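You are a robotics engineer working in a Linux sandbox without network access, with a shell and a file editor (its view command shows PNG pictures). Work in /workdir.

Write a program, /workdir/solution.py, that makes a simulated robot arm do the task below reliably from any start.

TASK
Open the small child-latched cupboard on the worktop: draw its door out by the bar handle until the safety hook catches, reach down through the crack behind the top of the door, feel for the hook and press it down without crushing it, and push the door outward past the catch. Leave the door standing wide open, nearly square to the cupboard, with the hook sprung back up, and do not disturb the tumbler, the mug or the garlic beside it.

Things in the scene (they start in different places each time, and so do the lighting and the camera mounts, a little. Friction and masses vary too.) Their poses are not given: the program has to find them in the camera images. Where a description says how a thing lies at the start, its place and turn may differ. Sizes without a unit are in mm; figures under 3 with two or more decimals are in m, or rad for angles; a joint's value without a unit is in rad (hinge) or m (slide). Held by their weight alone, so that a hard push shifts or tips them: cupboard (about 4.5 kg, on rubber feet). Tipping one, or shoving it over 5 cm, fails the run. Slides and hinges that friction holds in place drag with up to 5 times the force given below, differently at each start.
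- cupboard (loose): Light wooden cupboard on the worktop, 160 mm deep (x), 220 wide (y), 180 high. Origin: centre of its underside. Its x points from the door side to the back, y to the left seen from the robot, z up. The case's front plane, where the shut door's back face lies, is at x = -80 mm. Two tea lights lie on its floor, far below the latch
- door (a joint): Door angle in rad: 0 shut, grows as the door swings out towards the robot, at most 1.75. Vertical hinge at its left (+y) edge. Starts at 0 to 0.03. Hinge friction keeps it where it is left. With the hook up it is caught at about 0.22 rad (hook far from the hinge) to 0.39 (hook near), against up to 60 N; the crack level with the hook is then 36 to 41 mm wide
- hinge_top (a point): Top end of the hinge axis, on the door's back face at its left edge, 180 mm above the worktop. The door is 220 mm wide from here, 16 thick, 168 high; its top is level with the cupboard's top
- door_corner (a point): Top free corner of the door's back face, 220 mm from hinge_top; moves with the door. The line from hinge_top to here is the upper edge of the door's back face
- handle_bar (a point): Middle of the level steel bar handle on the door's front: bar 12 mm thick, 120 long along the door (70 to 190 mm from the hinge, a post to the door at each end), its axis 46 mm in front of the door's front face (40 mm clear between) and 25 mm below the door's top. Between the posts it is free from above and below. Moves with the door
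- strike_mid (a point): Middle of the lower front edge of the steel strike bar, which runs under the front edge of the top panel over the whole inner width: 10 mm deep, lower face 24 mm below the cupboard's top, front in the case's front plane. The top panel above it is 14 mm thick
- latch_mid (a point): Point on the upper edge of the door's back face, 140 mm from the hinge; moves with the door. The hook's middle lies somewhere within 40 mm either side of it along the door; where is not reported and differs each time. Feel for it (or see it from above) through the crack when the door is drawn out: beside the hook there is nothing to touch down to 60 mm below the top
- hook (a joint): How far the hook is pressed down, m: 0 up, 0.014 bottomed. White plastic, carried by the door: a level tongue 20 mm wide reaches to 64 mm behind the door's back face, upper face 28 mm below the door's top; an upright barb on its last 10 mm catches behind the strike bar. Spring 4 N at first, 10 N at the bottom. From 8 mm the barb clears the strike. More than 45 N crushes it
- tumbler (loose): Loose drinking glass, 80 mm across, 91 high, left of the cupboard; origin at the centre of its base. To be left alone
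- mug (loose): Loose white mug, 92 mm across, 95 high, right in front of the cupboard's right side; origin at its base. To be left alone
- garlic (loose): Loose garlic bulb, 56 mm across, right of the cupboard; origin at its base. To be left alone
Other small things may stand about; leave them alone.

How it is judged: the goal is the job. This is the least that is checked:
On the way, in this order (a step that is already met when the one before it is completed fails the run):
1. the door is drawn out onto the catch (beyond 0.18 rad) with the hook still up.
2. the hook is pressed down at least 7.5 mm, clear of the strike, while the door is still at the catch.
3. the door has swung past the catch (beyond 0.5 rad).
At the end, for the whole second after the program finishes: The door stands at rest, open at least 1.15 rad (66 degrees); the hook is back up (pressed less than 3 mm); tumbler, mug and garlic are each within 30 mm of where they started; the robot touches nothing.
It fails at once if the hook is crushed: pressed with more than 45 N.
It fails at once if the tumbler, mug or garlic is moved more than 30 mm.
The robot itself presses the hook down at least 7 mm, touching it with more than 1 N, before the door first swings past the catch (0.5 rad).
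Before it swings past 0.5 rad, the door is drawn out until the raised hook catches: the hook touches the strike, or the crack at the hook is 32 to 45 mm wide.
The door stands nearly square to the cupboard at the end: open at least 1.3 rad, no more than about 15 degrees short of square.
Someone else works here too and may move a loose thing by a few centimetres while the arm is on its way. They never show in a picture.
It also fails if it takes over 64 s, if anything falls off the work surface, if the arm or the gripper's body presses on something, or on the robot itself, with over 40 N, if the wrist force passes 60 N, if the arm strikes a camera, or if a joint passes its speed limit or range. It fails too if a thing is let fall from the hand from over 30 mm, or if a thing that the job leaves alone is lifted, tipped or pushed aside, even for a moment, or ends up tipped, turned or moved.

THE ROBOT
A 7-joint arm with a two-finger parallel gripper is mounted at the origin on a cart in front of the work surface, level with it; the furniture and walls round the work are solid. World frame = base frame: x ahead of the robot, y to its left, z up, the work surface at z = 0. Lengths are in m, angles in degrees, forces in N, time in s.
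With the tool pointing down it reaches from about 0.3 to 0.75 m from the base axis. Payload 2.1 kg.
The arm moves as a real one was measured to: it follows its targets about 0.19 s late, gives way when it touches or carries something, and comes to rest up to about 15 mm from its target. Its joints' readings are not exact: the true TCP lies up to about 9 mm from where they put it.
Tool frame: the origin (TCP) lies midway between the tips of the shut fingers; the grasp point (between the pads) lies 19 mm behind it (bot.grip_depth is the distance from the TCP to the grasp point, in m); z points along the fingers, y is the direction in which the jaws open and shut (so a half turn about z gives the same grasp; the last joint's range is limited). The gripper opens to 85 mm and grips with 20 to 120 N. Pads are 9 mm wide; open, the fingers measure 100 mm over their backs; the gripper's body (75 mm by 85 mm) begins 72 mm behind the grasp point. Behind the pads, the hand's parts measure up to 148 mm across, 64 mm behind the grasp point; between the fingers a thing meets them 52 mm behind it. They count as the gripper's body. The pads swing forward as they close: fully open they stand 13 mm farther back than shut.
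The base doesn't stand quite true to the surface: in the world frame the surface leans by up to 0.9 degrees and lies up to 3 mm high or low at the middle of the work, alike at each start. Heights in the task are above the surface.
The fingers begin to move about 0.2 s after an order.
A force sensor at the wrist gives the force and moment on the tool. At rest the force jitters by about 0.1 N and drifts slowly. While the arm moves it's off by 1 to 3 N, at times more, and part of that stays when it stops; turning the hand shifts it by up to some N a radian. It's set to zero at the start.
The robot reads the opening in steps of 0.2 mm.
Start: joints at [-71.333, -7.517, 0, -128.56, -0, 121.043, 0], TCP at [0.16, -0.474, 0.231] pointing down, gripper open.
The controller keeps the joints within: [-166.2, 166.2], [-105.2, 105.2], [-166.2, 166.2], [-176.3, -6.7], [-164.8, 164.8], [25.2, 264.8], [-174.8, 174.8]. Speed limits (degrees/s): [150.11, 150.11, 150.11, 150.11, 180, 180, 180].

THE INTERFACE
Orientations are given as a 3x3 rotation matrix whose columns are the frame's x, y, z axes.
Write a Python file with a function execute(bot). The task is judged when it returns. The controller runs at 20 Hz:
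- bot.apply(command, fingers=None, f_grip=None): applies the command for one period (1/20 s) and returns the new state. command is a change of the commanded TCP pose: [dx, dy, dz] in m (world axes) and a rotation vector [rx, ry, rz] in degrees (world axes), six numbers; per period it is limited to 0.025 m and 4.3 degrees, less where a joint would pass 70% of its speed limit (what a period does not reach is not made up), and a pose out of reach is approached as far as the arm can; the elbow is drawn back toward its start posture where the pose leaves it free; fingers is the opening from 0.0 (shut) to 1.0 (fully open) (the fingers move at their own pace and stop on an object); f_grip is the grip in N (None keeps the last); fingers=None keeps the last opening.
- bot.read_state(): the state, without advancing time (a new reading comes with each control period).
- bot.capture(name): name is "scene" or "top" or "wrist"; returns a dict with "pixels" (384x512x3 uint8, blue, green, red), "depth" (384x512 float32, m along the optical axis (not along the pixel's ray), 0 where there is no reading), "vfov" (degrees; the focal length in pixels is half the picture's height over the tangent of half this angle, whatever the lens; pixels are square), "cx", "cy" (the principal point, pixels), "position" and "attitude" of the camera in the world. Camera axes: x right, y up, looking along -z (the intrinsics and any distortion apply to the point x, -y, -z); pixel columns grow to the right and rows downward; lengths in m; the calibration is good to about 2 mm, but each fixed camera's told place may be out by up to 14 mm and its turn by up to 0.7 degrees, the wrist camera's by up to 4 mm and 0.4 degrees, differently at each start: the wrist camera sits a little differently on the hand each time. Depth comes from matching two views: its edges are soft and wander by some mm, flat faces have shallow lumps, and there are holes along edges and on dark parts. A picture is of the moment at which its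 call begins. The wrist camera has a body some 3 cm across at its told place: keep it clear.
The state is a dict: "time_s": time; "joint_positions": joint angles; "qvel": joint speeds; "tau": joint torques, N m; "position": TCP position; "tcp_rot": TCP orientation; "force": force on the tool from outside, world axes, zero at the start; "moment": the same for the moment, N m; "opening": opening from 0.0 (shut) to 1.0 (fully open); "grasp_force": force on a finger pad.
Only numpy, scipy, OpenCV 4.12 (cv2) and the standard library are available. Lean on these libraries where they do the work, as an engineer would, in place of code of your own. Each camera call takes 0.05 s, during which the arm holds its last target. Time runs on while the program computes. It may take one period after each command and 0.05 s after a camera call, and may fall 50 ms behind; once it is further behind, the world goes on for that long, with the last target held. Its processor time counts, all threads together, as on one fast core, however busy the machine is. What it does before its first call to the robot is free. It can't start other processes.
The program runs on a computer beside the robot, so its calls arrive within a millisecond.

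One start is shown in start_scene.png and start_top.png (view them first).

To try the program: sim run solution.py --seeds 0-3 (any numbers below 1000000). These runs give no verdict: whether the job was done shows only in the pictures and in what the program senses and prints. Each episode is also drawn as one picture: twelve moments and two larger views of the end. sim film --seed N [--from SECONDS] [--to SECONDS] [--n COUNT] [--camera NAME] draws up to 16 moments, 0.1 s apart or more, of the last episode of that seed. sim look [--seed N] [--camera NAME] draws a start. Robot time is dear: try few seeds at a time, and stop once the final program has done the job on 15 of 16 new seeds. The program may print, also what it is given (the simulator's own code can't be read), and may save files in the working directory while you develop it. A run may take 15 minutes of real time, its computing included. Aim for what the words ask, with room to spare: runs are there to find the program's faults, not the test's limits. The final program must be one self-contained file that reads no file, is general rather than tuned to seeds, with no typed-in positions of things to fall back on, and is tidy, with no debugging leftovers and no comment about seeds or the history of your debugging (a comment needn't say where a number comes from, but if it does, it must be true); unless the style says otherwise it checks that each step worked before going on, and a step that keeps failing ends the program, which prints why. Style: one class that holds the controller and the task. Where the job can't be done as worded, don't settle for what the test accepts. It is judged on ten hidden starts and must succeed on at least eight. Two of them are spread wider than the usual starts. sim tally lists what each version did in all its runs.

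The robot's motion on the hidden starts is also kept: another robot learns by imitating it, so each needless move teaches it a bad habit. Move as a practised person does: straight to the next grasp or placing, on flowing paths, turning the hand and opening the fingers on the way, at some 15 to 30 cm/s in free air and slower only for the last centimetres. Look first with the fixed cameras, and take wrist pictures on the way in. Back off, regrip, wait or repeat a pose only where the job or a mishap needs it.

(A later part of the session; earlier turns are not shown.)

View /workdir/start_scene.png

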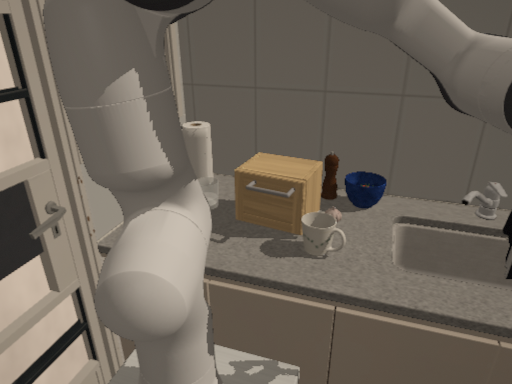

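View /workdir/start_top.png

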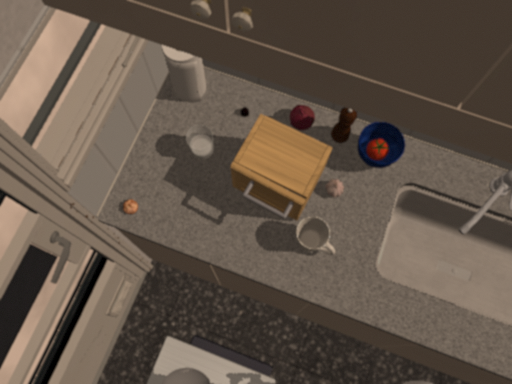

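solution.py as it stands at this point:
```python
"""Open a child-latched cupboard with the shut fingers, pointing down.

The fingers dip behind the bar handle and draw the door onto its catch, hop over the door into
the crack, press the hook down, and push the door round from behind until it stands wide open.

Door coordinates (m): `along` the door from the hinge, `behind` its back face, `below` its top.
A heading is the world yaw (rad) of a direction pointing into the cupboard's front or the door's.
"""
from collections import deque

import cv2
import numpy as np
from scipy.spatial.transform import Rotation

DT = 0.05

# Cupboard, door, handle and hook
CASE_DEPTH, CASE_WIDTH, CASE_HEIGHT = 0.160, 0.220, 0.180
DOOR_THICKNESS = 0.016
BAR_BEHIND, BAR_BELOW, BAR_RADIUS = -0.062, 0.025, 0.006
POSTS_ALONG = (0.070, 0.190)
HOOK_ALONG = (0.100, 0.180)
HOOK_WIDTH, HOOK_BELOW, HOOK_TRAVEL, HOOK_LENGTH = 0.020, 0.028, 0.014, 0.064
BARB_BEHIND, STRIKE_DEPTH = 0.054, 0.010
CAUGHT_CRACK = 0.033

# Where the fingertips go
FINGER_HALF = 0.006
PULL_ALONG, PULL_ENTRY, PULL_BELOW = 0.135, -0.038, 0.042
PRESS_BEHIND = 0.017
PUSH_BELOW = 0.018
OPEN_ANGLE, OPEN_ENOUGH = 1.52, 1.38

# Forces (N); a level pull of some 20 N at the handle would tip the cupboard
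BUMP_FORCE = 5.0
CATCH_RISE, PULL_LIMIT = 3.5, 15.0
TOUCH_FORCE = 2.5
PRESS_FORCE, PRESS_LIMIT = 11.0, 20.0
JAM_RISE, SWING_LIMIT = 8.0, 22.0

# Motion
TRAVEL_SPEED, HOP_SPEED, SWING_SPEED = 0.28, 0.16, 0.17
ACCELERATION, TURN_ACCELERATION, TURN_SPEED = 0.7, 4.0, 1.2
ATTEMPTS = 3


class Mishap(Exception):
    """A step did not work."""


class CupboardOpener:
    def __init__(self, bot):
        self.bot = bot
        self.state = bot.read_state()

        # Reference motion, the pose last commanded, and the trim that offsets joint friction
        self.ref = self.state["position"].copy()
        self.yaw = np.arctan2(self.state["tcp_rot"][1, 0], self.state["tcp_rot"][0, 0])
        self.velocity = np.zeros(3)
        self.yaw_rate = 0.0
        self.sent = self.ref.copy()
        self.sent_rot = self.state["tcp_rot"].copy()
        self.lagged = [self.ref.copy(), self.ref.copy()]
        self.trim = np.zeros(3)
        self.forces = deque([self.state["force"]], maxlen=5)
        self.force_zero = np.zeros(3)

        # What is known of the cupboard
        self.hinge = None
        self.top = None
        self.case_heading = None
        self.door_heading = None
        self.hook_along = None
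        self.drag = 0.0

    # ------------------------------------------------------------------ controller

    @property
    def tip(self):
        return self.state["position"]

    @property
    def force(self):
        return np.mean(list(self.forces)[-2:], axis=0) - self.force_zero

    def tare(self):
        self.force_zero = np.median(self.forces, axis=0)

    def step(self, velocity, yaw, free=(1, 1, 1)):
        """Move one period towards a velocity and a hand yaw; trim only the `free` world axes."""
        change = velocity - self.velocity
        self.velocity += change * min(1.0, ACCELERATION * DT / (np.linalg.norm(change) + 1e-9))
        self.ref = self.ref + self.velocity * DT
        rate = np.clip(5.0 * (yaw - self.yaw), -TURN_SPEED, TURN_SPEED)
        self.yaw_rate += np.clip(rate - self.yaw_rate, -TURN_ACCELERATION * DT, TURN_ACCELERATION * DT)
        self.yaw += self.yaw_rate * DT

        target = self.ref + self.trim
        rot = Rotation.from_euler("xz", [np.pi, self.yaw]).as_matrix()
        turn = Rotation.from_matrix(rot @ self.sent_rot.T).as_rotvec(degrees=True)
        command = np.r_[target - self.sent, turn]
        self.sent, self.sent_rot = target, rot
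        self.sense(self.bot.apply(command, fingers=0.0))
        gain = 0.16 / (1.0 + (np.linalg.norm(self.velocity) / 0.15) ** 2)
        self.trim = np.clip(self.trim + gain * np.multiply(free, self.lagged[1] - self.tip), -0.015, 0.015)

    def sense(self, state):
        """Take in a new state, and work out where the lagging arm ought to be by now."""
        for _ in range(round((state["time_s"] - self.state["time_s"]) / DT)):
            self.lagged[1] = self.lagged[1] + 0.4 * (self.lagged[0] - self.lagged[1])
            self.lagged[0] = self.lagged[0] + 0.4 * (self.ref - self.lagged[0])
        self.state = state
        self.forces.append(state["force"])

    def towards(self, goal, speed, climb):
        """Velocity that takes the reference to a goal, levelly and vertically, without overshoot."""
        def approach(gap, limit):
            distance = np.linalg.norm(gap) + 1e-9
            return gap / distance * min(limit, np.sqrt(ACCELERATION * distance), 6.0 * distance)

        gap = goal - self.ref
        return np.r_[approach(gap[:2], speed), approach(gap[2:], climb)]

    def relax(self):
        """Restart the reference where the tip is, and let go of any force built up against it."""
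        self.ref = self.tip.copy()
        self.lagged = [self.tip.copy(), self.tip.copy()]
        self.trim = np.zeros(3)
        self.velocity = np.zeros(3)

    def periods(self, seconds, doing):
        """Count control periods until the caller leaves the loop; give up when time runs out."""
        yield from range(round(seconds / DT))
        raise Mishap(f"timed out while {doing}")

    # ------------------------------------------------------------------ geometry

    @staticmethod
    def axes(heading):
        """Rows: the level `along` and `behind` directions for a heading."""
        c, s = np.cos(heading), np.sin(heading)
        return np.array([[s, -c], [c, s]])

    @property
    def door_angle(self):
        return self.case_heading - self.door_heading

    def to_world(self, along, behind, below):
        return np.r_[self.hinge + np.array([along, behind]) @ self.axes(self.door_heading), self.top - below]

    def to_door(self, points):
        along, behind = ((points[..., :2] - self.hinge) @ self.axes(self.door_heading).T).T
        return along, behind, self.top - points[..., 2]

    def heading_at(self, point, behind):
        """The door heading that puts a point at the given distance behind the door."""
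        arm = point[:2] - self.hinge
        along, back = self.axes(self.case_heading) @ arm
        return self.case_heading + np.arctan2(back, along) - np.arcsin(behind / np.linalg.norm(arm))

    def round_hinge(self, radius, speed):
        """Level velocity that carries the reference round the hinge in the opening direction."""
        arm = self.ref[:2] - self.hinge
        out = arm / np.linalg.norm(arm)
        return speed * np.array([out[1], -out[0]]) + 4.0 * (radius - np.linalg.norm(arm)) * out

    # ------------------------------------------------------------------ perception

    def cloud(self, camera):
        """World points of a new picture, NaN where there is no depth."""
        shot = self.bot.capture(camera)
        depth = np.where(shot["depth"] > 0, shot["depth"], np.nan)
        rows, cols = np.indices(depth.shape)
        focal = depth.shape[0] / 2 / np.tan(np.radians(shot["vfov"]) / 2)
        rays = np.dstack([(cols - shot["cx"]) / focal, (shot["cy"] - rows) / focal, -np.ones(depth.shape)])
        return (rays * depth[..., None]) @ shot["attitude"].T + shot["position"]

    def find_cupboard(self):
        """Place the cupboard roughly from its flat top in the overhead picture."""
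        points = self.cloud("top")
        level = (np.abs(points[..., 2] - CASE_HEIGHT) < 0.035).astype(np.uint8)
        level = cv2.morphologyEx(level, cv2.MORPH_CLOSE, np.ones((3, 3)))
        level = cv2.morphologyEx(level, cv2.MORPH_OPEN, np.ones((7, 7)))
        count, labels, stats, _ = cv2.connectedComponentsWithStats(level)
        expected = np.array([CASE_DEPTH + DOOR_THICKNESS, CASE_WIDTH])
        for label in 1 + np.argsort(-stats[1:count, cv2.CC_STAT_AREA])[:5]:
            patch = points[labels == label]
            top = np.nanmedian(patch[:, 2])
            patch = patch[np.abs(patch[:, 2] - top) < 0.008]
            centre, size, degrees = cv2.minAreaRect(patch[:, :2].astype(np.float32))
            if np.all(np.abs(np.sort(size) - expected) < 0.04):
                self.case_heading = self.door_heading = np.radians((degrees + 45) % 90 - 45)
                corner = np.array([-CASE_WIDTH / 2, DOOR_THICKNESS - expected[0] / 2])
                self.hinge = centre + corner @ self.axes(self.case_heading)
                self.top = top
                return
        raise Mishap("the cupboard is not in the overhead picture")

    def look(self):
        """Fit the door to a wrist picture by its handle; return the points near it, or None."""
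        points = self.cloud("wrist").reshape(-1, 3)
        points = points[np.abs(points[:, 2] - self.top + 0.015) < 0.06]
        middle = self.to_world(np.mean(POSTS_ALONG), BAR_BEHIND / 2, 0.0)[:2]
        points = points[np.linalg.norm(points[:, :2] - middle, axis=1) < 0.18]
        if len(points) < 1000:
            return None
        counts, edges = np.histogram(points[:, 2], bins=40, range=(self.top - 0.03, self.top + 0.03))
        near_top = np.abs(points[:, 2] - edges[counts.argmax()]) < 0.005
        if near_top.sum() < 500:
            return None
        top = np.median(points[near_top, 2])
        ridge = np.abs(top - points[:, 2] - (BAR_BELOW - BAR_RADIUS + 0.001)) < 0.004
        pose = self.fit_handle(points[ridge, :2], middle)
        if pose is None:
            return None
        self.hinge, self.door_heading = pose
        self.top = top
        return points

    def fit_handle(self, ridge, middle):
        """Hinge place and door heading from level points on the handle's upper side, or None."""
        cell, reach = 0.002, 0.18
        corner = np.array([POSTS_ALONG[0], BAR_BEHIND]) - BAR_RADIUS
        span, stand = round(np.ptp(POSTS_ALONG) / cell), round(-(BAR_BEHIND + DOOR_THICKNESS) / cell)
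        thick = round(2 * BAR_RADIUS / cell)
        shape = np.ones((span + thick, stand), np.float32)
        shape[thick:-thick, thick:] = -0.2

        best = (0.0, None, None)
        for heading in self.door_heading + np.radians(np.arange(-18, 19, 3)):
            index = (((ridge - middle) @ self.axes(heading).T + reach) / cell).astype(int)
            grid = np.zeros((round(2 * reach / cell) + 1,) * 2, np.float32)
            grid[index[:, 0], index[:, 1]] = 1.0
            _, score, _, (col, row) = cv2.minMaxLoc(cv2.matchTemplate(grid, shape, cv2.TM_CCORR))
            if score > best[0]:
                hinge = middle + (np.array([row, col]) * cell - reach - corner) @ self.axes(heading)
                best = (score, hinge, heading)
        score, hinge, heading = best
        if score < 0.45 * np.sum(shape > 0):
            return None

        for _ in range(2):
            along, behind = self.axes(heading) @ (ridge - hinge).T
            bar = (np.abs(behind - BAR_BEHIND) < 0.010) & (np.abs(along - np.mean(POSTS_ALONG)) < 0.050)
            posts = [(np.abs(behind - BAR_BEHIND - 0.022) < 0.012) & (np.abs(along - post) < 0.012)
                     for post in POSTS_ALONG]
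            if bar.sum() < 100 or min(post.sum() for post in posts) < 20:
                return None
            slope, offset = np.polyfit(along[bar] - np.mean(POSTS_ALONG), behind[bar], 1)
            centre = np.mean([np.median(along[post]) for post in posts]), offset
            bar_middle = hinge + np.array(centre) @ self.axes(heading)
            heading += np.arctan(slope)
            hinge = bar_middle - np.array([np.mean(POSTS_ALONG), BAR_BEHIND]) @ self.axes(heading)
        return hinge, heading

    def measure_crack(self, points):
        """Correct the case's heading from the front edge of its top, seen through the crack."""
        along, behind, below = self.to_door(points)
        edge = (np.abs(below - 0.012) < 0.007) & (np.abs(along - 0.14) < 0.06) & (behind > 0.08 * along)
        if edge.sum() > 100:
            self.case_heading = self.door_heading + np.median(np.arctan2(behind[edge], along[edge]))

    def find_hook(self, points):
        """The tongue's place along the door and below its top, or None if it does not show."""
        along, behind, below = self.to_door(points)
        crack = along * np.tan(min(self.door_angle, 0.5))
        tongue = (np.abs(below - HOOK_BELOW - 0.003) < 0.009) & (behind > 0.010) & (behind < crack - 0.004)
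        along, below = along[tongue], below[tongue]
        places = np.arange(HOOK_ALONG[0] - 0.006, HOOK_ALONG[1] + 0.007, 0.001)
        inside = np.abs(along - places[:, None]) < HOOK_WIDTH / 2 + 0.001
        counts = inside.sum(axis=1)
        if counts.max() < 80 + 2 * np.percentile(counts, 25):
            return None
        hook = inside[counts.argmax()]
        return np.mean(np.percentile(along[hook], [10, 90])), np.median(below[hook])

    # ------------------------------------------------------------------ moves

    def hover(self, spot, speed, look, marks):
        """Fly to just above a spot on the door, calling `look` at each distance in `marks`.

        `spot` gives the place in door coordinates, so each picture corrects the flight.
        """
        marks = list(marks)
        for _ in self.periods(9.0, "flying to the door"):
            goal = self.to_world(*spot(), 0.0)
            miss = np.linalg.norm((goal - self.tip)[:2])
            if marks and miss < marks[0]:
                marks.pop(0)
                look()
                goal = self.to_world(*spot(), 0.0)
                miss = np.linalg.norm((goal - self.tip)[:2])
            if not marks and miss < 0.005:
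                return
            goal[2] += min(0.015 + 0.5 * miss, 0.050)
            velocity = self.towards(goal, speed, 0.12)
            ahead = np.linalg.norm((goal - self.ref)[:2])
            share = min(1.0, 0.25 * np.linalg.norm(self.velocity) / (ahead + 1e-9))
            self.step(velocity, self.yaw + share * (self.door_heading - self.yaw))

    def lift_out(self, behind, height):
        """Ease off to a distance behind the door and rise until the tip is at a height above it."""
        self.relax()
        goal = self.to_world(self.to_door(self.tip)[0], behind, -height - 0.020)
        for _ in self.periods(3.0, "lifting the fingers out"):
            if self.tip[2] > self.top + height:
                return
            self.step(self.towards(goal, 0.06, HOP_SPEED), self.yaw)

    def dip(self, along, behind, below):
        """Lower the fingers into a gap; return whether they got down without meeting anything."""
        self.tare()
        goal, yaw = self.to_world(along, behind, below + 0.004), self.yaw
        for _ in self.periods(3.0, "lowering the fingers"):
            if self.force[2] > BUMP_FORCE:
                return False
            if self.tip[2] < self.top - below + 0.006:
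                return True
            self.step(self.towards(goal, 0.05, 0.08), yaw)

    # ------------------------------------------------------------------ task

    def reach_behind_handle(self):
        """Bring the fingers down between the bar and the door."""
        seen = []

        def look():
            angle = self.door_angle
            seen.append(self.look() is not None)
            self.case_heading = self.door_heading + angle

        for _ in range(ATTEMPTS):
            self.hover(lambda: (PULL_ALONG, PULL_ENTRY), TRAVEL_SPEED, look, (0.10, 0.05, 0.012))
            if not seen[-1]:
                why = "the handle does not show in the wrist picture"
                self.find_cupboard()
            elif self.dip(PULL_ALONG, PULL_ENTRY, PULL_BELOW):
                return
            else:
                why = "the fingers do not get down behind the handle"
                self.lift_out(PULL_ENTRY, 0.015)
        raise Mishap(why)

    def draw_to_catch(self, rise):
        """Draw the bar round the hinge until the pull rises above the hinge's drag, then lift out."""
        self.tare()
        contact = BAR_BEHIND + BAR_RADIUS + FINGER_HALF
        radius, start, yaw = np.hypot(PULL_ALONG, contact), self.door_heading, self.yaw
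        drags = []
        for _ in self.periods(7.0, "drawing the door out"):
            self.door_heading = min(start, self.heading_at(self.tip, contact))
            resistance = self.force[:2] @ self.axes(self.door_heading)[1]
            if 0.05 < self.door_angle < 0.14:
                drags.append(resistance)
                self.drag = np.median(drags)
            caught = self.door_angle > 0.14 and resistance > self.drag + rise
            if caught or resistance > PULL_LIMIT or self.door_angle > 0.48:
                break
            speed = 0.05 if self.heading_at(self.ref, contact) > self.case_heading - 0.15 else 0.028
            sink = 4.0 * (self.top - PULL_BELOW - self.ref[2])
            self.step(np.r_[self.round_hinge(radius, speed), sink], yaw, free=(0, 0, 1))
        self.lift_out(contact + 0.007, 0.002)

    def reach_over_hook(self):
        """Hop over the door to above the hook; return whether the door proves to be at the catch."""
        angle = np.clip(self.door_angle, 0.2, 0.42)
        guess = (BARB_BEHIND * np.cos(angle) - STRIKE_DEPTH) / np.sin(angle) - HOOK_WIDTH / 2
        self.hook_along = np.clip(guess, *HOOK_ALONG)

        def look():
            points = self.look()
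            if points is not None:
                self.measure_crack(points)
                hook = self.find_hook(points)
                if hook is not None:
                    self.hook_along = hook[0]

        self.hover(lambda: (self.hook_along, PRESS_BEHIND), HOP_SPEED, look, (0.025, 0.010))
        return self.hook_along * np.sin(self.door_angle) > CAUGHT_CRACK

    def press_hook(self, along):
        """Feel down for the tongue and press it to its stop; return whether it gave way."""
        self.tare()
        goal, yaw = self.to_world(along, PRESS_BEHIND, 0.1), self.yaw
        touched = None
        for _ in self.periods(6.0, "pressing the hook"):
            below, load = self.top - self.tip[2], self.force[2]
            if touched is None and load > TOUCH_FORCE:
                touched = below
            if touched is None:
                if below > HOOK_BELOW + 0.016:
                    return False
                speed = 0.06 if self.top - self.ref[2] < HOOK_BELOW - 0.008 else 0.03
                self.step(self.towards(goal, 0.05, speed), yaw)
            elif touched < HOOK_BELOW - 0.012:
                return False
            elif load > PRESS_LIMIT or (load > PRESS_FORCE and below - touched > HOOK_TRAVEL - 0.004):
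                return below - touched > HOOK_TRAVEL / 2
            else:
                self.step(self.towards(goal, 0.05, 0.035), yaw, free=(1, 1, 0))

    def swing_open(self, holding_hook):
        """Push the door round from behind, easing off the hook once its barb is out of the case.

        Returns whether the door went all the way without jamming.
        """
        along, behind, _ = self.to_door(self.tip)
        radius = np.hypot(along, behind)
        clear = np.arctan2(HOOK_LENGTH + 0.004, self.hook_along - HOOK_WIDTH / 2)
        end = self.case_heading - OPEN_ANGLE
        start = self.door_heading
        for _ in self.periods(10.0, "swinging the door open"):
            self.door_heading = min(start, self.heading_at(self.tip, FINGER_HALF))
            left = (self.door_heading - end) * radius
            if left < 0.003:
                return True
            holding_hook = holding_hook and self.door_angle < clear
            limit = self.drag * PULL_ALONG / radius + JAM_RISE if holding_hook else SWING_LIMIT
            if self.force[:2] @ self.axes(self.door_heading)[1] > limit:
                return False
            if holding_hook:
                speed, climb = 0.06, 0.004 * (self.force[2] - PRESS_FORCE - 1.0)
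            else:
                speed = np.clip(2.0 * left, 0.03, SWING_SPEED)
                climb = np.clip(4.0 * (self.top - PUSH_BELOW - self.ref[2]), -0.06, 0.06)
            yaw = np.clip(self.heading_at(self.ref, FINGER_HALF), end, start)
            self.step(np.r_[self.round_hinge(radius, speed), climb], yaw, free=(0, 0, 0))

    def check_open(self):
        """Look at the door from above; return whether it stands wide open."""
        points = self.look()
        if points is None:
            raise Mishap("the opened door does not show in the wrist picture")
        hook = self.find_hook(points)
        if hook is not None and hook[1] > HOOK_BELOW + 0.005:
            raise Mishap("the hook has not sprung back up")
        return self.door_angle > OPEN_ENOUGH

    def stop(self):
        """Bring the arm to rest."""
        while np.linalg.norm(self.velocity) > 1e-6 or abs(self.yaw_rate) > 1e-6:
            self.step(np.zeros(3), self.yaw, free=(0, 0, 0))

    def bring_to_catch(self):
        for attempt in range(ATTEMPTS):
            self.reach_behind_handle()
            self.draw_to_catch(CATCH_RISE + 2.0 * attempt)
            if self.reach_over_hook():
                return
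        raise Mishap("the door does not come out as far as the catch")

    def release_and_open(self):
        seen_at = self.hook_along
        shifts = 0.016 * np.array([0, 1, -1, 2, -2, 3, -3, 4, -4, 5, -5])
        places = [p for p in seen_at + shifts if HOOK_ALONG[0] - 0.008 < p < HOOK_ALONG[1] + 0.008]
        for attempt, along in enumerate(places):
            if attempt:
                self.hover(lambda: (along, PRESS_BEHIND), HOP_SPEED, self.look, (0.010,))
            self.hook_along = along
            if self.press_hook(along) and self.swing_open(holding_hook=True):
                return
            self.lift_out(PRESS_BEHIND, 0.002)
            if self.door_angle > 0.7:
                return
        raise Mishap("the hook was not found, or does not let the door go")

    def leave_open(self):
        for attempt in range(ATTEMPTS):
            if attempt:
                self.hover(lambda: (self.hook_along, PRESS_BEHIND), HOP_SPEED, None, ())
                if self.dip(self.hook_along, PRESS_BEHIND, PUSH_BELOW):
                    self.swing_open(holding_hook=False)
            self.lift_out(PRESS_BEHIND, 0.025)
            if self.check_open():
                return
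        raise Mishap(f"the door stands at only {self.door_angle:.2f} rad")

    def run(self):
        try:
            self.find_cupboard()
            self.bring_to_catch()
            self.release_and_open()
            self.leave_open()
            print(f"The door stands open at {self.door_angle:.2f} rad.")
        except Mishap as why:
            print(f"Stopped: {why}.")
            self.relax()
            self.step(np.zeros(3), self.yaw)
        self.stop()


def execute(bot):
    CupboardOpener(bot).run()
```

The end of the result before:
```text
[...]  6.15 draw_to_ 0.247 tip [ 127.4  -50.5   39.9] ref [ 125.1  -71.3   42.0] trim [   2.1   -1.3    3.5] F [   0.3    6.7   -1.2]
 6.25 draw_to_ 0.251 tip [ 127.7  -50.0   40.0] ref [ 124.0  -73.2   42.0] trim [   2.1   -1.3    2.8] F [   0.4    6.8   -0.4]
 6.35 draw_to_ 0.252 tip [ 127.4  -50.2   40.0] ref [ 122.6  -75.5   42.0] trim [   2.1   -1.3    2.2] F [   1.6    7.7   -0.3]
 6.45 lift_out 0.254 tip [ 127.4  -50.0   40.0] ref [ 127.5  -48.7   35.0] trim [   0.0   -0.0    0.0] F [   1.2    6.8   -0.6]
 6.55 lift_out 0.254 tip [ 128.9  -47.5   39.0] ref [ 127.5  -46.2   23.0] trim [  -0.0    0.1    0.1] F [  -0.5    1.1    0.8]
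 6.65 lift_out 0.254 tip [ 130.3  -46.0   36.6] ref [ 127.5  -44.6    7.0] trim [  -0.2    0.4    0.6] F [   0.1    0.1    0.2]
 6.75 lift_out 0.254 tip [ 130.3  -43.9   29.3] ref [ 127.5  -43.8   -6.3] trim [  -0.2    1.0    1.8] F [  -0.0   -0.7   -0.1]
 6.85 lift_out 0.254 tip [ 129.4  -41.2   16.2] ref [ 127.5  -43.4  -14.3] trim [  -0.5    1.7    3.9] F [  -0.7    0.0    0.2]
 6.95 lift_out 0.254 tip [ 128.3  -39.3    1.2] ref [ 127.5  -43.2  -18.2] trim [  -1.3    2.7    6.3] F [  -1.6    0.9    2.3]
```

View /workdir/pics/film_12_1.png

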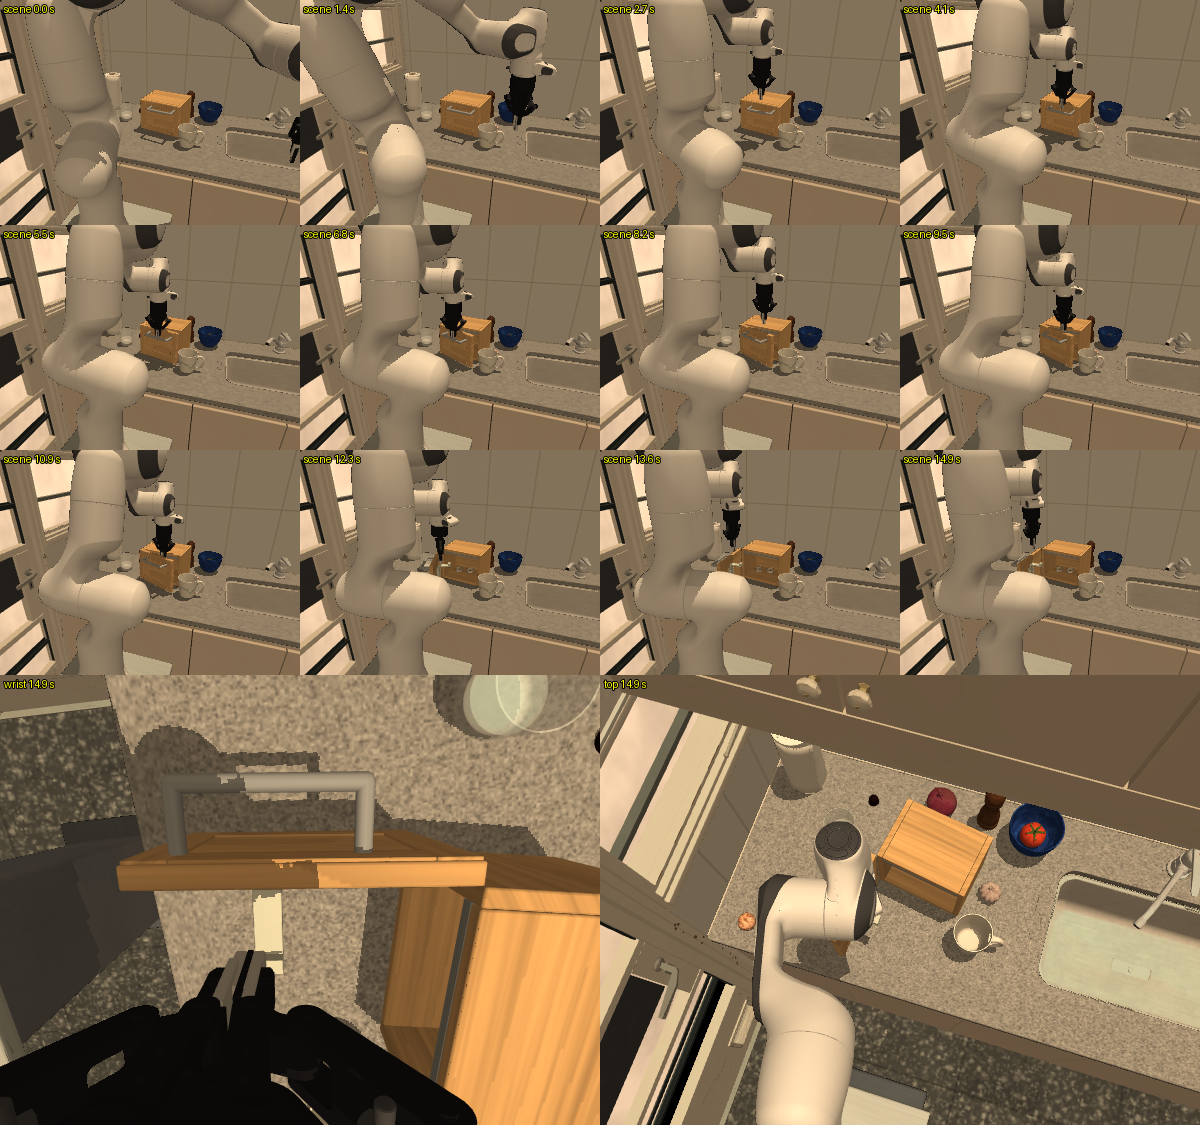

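```bash
cd /workdir; python3 - <<'E'
s=open('solution.py').read()
def rep(a,b):
    global s
    assert s.count(a)==1,a
    s=s.replace(a,b)
rep('''    def hover(self, spot, speed, look, marks):
        """Fly to just above a spot on the door, calling `look` at each distance in `marks`.
''','''    def hover(self, spot, speed, look=None, marks=(), height=0.015):
        """Fly to a height above a spot on the door, calling `look` at each distance in `marks`.
''')
rep("min(0.015 + 0.5 * miss, 0.050)","min(height + 0.5 * miss, TRAVEL_HEIGHT)")
rep("HOP_SPEED, None, ())","HOP_SPEED)")
rep("FINGER_HALF = 0.006\n","FINGER_HALF = 0.006\nTRAVEL_HEIGHT = 0.042\n")
rep('''                self.find_cupboard()
            elif''','''                self.hover(lambda: (PULL_ALONG, 0.040), HOP_SPEED, look, (0.015,), TRAVEL_HEIGHT)
            elif''')
rep('''        """Draw the bar round the hinge until the pull rises above the hinge's drag, then lift out."""
''','''        """Draw the bar round the hinge until the pull rises above the hinge's drag, then lift out.

        Returns whether the door resisted; if not, the fingers have missed the bar.
        """
''')
rep('''            caught = self.door_angle > 0.14 and resistance > self.drag + rise
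            if caught or resistance > PULL_LIMIT or self.door_angle > 0.48:
''','''            caught = resistance > (self.drag + rise if self.door_angle > 0.14 else PULL_LIMIT)
            if caught or self.door_angle > 0.48:
''')
rep('''        self.lift_out(contact + 0.007, 0.002)
''','''        self.lift_out(contact + 0.007, 0.002)
        if not caught:
            self.door_heading = start
        return caught
''')
rep('''            self.draw_to_catch(CATCH_RISE + 2.0 * attempt)
            if self.reach_over_hook():''','''            if self.draw_to_catch(CATCH_RISE + 2.0 * attempt) and self.reach_over_hook():''')
a=s.index("        touched = None\n");b=s.index("    def swing_open")
s=s[:a]+'''        touched = HOOK_BELOW
        for _ in self.periods(6.0, "pressing the hook"):
            below, load = self.top - self.tip[2], self.force[2]
            too_high = below < HOOK_BELOW - 0.012
            if too_high and load > BUMP_FORCE:
                return False
            if too_high or load < TOUCH_FORCE:
                if below > HOOK_BELOW + 0.012:
                    return False
                touched = below
                speed = 0.07 if self.top - self.ref[2] < HOOK_BELOW - 0.010 else 0.035
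                self.step(self.towards(goal, 0.05, speed), yaw)
            elif load > PRESS_LIMIT or (load > PRESS_FORCE and below - touched > HOOK_TRAVEL - 0.004):
                return below - touched > 0.009
            else:
                self.step(self.towards(goal, 0.05, 0.04), yaw, free=(0, 0, 0))

'''+s[b:]
rep("speed, climb = 0.06, 0.004","speed, climb = 0.075, 0.004")
rep('''    def bring_to_catch(self):
''','''    def bring_to_catch(self):
        """Draw the door onto the catch, and end up above the hook."""
''')
rep('''    def release_and_open(self):
        seen_at = self.hook_along
''','''    def release_and_open(self):
        """Press the hook and swing the door; if the hook is not there, feel for it to either side."""
''')
rep("seen_at + shifts","self.hook_along + shifts")
rep('''            if self.press_hook(along) and self.swing_open(holding_hook=True):
                return
            self.lift_out(PRESS_BEHIND, 0.002)
            if self.door_angle > 0.7:
                return
''','''            if self.press_hook(along) and (self.swing_open(holding_hook=True) or self.door_angle > 0.7):
                return
            self.lift_out(PRESS_BEHIND, 0.002)
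''')
rep('''    def leave_open(self):
''','''    def leave_open(self):
        """Lift clear and check the door; push it on if it has stopped short."""
''')
open('solution.py','w').write(s)
E
# fault injection: A = coarse fix 8 cm short + hook invisible and guessed 30 mm off ; B = bar missed once + first swing stops short
cat > faultA.py <<'E'
_fc=CupboardOpener.find_cupboard
def _f(s): _fc(s); s.hinge=s.hinge+[-.08,.02]
CupboardOpener.find_cupboard=_f
_fh=CupboardOpener.find_hook
def _g(s,p):
    r=_fh(s,p)
    return r if s.door_angle>.7 else (r[0]+(.03 if r[0]<.14 else -.03),r[1])
CupboardOpener.find_hook=_g
E
cat > faultB.py <<'E'
_d=CupboardOpener.dip;_n=[0,0]
def _f(s,a,b,c):
    _n[0]+=1
    if _n[0]==1:
        s.hinge=s.hinge+[-.045,0]; s.hover(lambda:(a,b),.1)
    return _d(s,a,b,c)
CupboardOpener.dip=_f
_s=CupboardOpener.swing_open
def _g(s,holding_hook):
    global OPEN_ANGLE
    OPEN_ANGLE=1.1 if holding_hook else 1.52
    return _s(s,holding_hook)
CupboardOpener.swing_open=_g
E
cat solution.py faultA.py devtail.py > devA.py;cat solution.py faultB.py devtail.py > devB.py; sim run devA.py --seeds 5; sim run devB.py --seeds 6
```

```text
seed 5: ran (21.6 s)
  peaks (forces smoothed over 0.04 s; joint_speed as a share of its limit): {'wrist_N': 16.67, 'joint_speed': 0.44}
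  printed:
     0.00 find_cupboard  -> None | hinge [431.9 214.9] top 176.0 door 0.267 case 0.267 ang 0.000 tip 592 -444 -54 
     2.30 look           -> None | hinge [431.9 214.9] top 176.0 door 0.267 case 0.267 ang 0.000 tip 198 -109 -45 cpu 20
     2.55 look           -> None | hinge [431.9 214.9] top 176.0 door 0.267 case 0.267 ang 0.000 tip 163 -76 -44 cpu 16
     2.90 look           -> None | hinge [431.9 214.9] top 176.0 door 0.267 case 0.267 ang 0.000 tip 139 -47 -38 cpu 19
     3.05 hover          -> None | hinge [431.9 214.9] top 176.0 door 0.267 case 0.267 ang 0.000 tip 136 -42 -29 
     3.80 look           -> pts | hinge [515.4 196.7] top 182.0 door 0.273 case 0.267 ang -0.006 tip 95 -48 -38 cpu 33
     4.75 hover          -> None | hinge [515.4 196.7] top 182.0 door 0.273 case 0.273 ang 0.000 tip 133 36 -39 
     4.75 look           -> pts | hinge [516.8 193.6] top 181.1 door 0.276 case 0.273 ang -0.003 tip 130 35 -40 cpu 45
     5.35 look           -> pts | hinge [515.6 194.1] top 181.3 door 0.279 case 0.276 ang -0.004 tip 138 10 -37 cpu 26
     5.65 look           -> pts | hinge [515.2 194.6] top 181.4 door 0.274 case 0.279 ang 0.005 tip 140 -30 -43 cpu 25
     5.75 hover          -> None | hinge [515.2 194.6] top 181.4 door 0.274 case 0.274 ang 0.000 tip 138 -37 -40 
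     6.75 dip            -> True | hinge [515.2 194.6] top 181.4 door 0.274 case 0.274 ang 0.000 tip 134 -38 38 
     9.45 lift_out       -> None | hinge [515.2 194.6] top 181.4 door 0.023 case 0.274 ang 0.251 tip 131 -40 -5 
     9.45 draw_to_catch  -> True | hinge [515.2 194.6] top 181.4 door 0.023 case 0.274 ang 0.251 tip 131 -40 -5 
    10.10 look           -> pts | hinge [514.9 195.4] top 181.3 door -0.019 case 0.274 ang 0.294 tip 152 2 -47 cpu 24
    10.10 find_hook      -> [160.8  27.1] | hinge [514.9 195.4] top 181.3 door -0.019 case 0.286 ang 0.305 tip 152 2 -47 
    10.20 look           -> pts | hinge [515. 195.] top 181.3 door -0.020 case 0.286 ang 0.306 tip 156 11 -43 cpu 27
    10.20 find_hook      -> [160.8  27.2] | hinge [515. 195.] top 181.3 door -0.020 case 0.285 ang 0.305 tip 156 11 -43 
    10.30 hover          -> None | hinge [515. 195.] top 181.3 door -0.020 case 0.285 ang 0.305 tip 158 15 -37 
    11.85 press_hook     -> False | hinge [515. 195.] top 181.3 door -0.020 case 0.285 ang 0.305 tip 161 17 42 
    12.50 lift_out       -> None | hinge [515. 195.] top 181.3 door -0.020 case 0.285 ang 0.305 tip 161 21 -9 
    12.85 look           -> pts | hinge [515.1 194.8] top 181.2 door -0.020 case 0.285 ang 0.305 tip 168 18 -26 cpu 40
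    12.95 hover          -> None | hinge [515.1 194.8] top 181.2 door -0.020 case 0.285 ang 0.305 tip 173 17 -25 
    14.40 press_hook     -> False | hinge [515.1 194.8] top 181.2 door -0.020 case 0.285 ang 0.305 tip 177 19 40 
    15.00 lift_out       -> None | hinge [515.1 194.8] top 181.2 door -0.020 case 0.285 ang 0.305 tip 177 22 -3 
    15.55 look           -> pts | hinge [515.9 195.3] top 181.3 door -0.022 case 0.285 ang 0.307 tip 152 15 -29 cpu 33
    15.65 hover          -> None | hinge [515.9 195.3] top 181.3 door -0.022 case 0.285 ang 0.307 tip 147 14 -29 
    17.45 press_hook     -> True | hinge [515.9 195.3] top 181.3 door -0.022 case 0.285 ang 0.307 tip 144 21 40 
    19.50 swing_open     -> True | hinge [515.9 195.3] top 181.3 door -1.227 case 0.285 ang 1.513 tip 135 6 23 
    20.20 lift_out       -> None | hinge [515.9 195.3] top 181.3 door -1.227 case 0.285 ang 1.513 tip 131 20 -31 
    20.20 look           -> pts | hinge [522.5 200.9] top 182.6 door -1.279 case 0.285 ang 1.565 tip 138 30 -30 cpu 40
    20.20 find_hook      -> [130.7  27.5] | hinge [522.5 200.9] top 182.6 door -1.279 case 0.285 ang 1.565 tip 138 30 -30 
    The door stands open at 1.56 rad.
    drag 2.2 file 5
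seed 5 drawn, picture: /workdir/pics/film_13_5.png
1 run
seed 6: ran (26.75 s)
  peaks (forces smoothed over 0.04 s; joint_speed as a share of its limit): {'wrist_N': 16.38, 'joint_speed': 0.35}
  printed:
     0.00 find_cupboard  -> None | hinge [617.2 166.9] top 185.7 door 0.047 case 0.047 ang 0.000 tip 618 -487 -44 
     2.45 look           -> pts | hinge [624.7 168. ] top 185.9 door 0.034 case 0.047 ang 0.013 tip 201 -115 -45 cpu 24
     2.75 look           -> pts | hinge [626.  166.8] top 185.4 door 0.036 case 0.034 ang -0.002 tip 160 -73 -42 cpu 39
     3.05 look           -> pts | hinge [627.2 166.5] top 185.2 door 0.033 case 0.036 ang 0.003 tip 140 -47 -38 cpu 36
     3.55 hover          -> None | hinge [627.2 166.5] top 185.2 door 0.033 case 0.033 ang 0.000 tip 138 -41 -19 
     4.45 hover          -> None | hinge [582.2 166.5] top 185.2 door 0.033 case 0.033 ang 0.000 tip 136 -37 -35 
     5.40 dip            -> True | hinge [582.2 166.5] top 185.2 door 0.033 case 0.033 ang 0.000 tip 133 -39 37 
     8.90 lift_out       -> None | hinge [582.2 166.5] top 185.2 door -0.450 case 0.033 ang 0.483 tip 132 -37 -5 
     8.90 draw_to_catch  -> False | hinge [582.2 166.5] top 185.2 door 0.033 case 0.033 ang 0.000 tip 100 -94 -5 
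     8.90 look           -> None | hinge [582.2 166.5] top 185.2 door 0.033 case 0.033 ang 0.000 tip 100 -94 -5 cpu 15
     9.45 look           -> None | hinge [582.2 166.5] top 185.2 door 0.033 case 0.033 ang 0.000 tip 112 -78 -42 cpu 19
     9.80 look           -> None | hinge [582.2 166.5] top 185.2 door 0.033 case 0.033 ang 0.000 tip 131 -48 -39 cpu 18
    10.20 hover          -> None | hinge [582.2 166.5] top 185.2 door 0.033 case 0.033 ang 0.000 tip 132 -42 -18 
    10.95 look           -> pts | hinge [628.2 166. ] top 185.6 door 0.032 case 0.033 ang 0.001 tip 133 -18 -45 cpu 22
    11.70 hover          -> None | hinge [628.2 166. ] top 185.6 door 0.032 case 0.032 ang 0.000 tip 135 37 -41 
    11.70 look           -> pts | hinge [629.4 164.5] top 185.4 door 0.030 case 0.032 ang 0.002 tip 134 36 -41 cpu 27
    12.30 look           -> pts | hinge [628.7 165.3] top 185.4 door 0.033 case 0.030 ang -0.003 tip 135 10 -38 cpu 24
    12.60 look           -> pts | hinge [628.5 166.1] top 185.3 door 0.029 case 0.033 ang 0.004 tip 137 -27 -44 cpu 23
    12.70 hover          -> None | hinge [628.5 166.1] top 185.3 door 0.029 case 0.029 ang 0.000 tip 137 -35 -40 
    13.70 dip            -> True | hinge [628.5 166.1] top 185.3 door 0.029 case 0.029 ang 0.000 tip 136 -38 37 
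    16.45 lift_out       -> None | hinge [628.5 166.1] top 185.3 door -0.188 case 0.029 ang 0.217 tip 126 -41 -6 
    16.45 draw_to_catch  -> True | hinge [628.5 166.1] top 185.3 door -0.188 case 0.029 ang 0.217 tip 126 -41 -6 
    17.15 look           -> pts | hinge [627.9 165.5] top 185.3 door -0.207 case 0.029 ang 0.236 tip 173 0 -46 cpu 32
    17.15 find_hook      -> [149.8  26.6] | hinge [627.9 165.5] top 185.3 door -0.207 case 0.064 ang 0.271 tip 173 0 -46 
    17.70 look           -> pts | hinge [628.6 165.4] top 185.2 door -0.206 case 0.064 ang 0.271 tip 156 16 -25 cpu 24
    17.70 find_hook      -> [150.5  26.6] | hinge [628.6 165.4] top 185.2 door -0.206 case 0.062 ang 0.268 tip 156 16 -25 
    17.80 hover          -> None | hinge [628.6 165.4] top 185.2 door -0.206 case 0.062 ang 0.268 tip 148 16 -25 
    19.75 press_hook     -> True | hinge [628.6 165.4] top 185.2 door -0.206 case 0.062 ang 0.268 tip 151 18 44 
    21.55 swing_open     -> True | hinge [628.6 165.4] top 185.2 door -1.028 case 0.062 ang 1.090 tip 146 6 28 
    22.25 lift_out       -> None | hinge [628.6 165.4] top 185.2 door -1.028 case 0.062 ang 1.090 tip 144 20 -28 
    22.25 look           -> pts | hinge [632.4 167.3] top 186.0 door -1.110 case 0.062 ang 1.172 tip 146 32 -27 cpu 26
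    22.25 find_hook      -> [150.4  27.2] | hinge [632.4 167.3] top 186.0 door -1.110 case 0.062 ang 1.172 tip 146 32 -27 
    23.05 hover          -> None | hinge [632.4 167.3] top 186.0 door -1.110 case 0.062 ang 1.172 tip 155 15 -20 
    23.70 dip            -> True | hinge [632.4 167.3] top 186.0 door -1.110 case 0.062 ang 1.172 tip 149 17 16 
    24.70 swing_open     -> True | hinge [632.4 167.3] top 186.0 door -1.439 case 0.062 ang 1.501 tip 146 6 24 
    25.35 lift_out       -> None | hinge [632.4 167.3] top 186.0 door -1.439 case 0.062 ang 1.501 tip 144 16 -25 
    25.35 look           -> pts | hinge [634.4 167.7] top 186.0 door -1.475 case 0.062 ang 1.537 tip 146 22 -25 cpu 36
    25.35 find_hook      -> [150.7  27.4] | hinge [634.4 167.7] top 186.0 door -1.475 case 0.062 ang 1.537 tip 146 22 -25 
    The door stands open at 1.54 rad.
    drag 3.1 file 6
seed 6 drawn, picture: /workdir/pics/film_14_6.png
1 run
```

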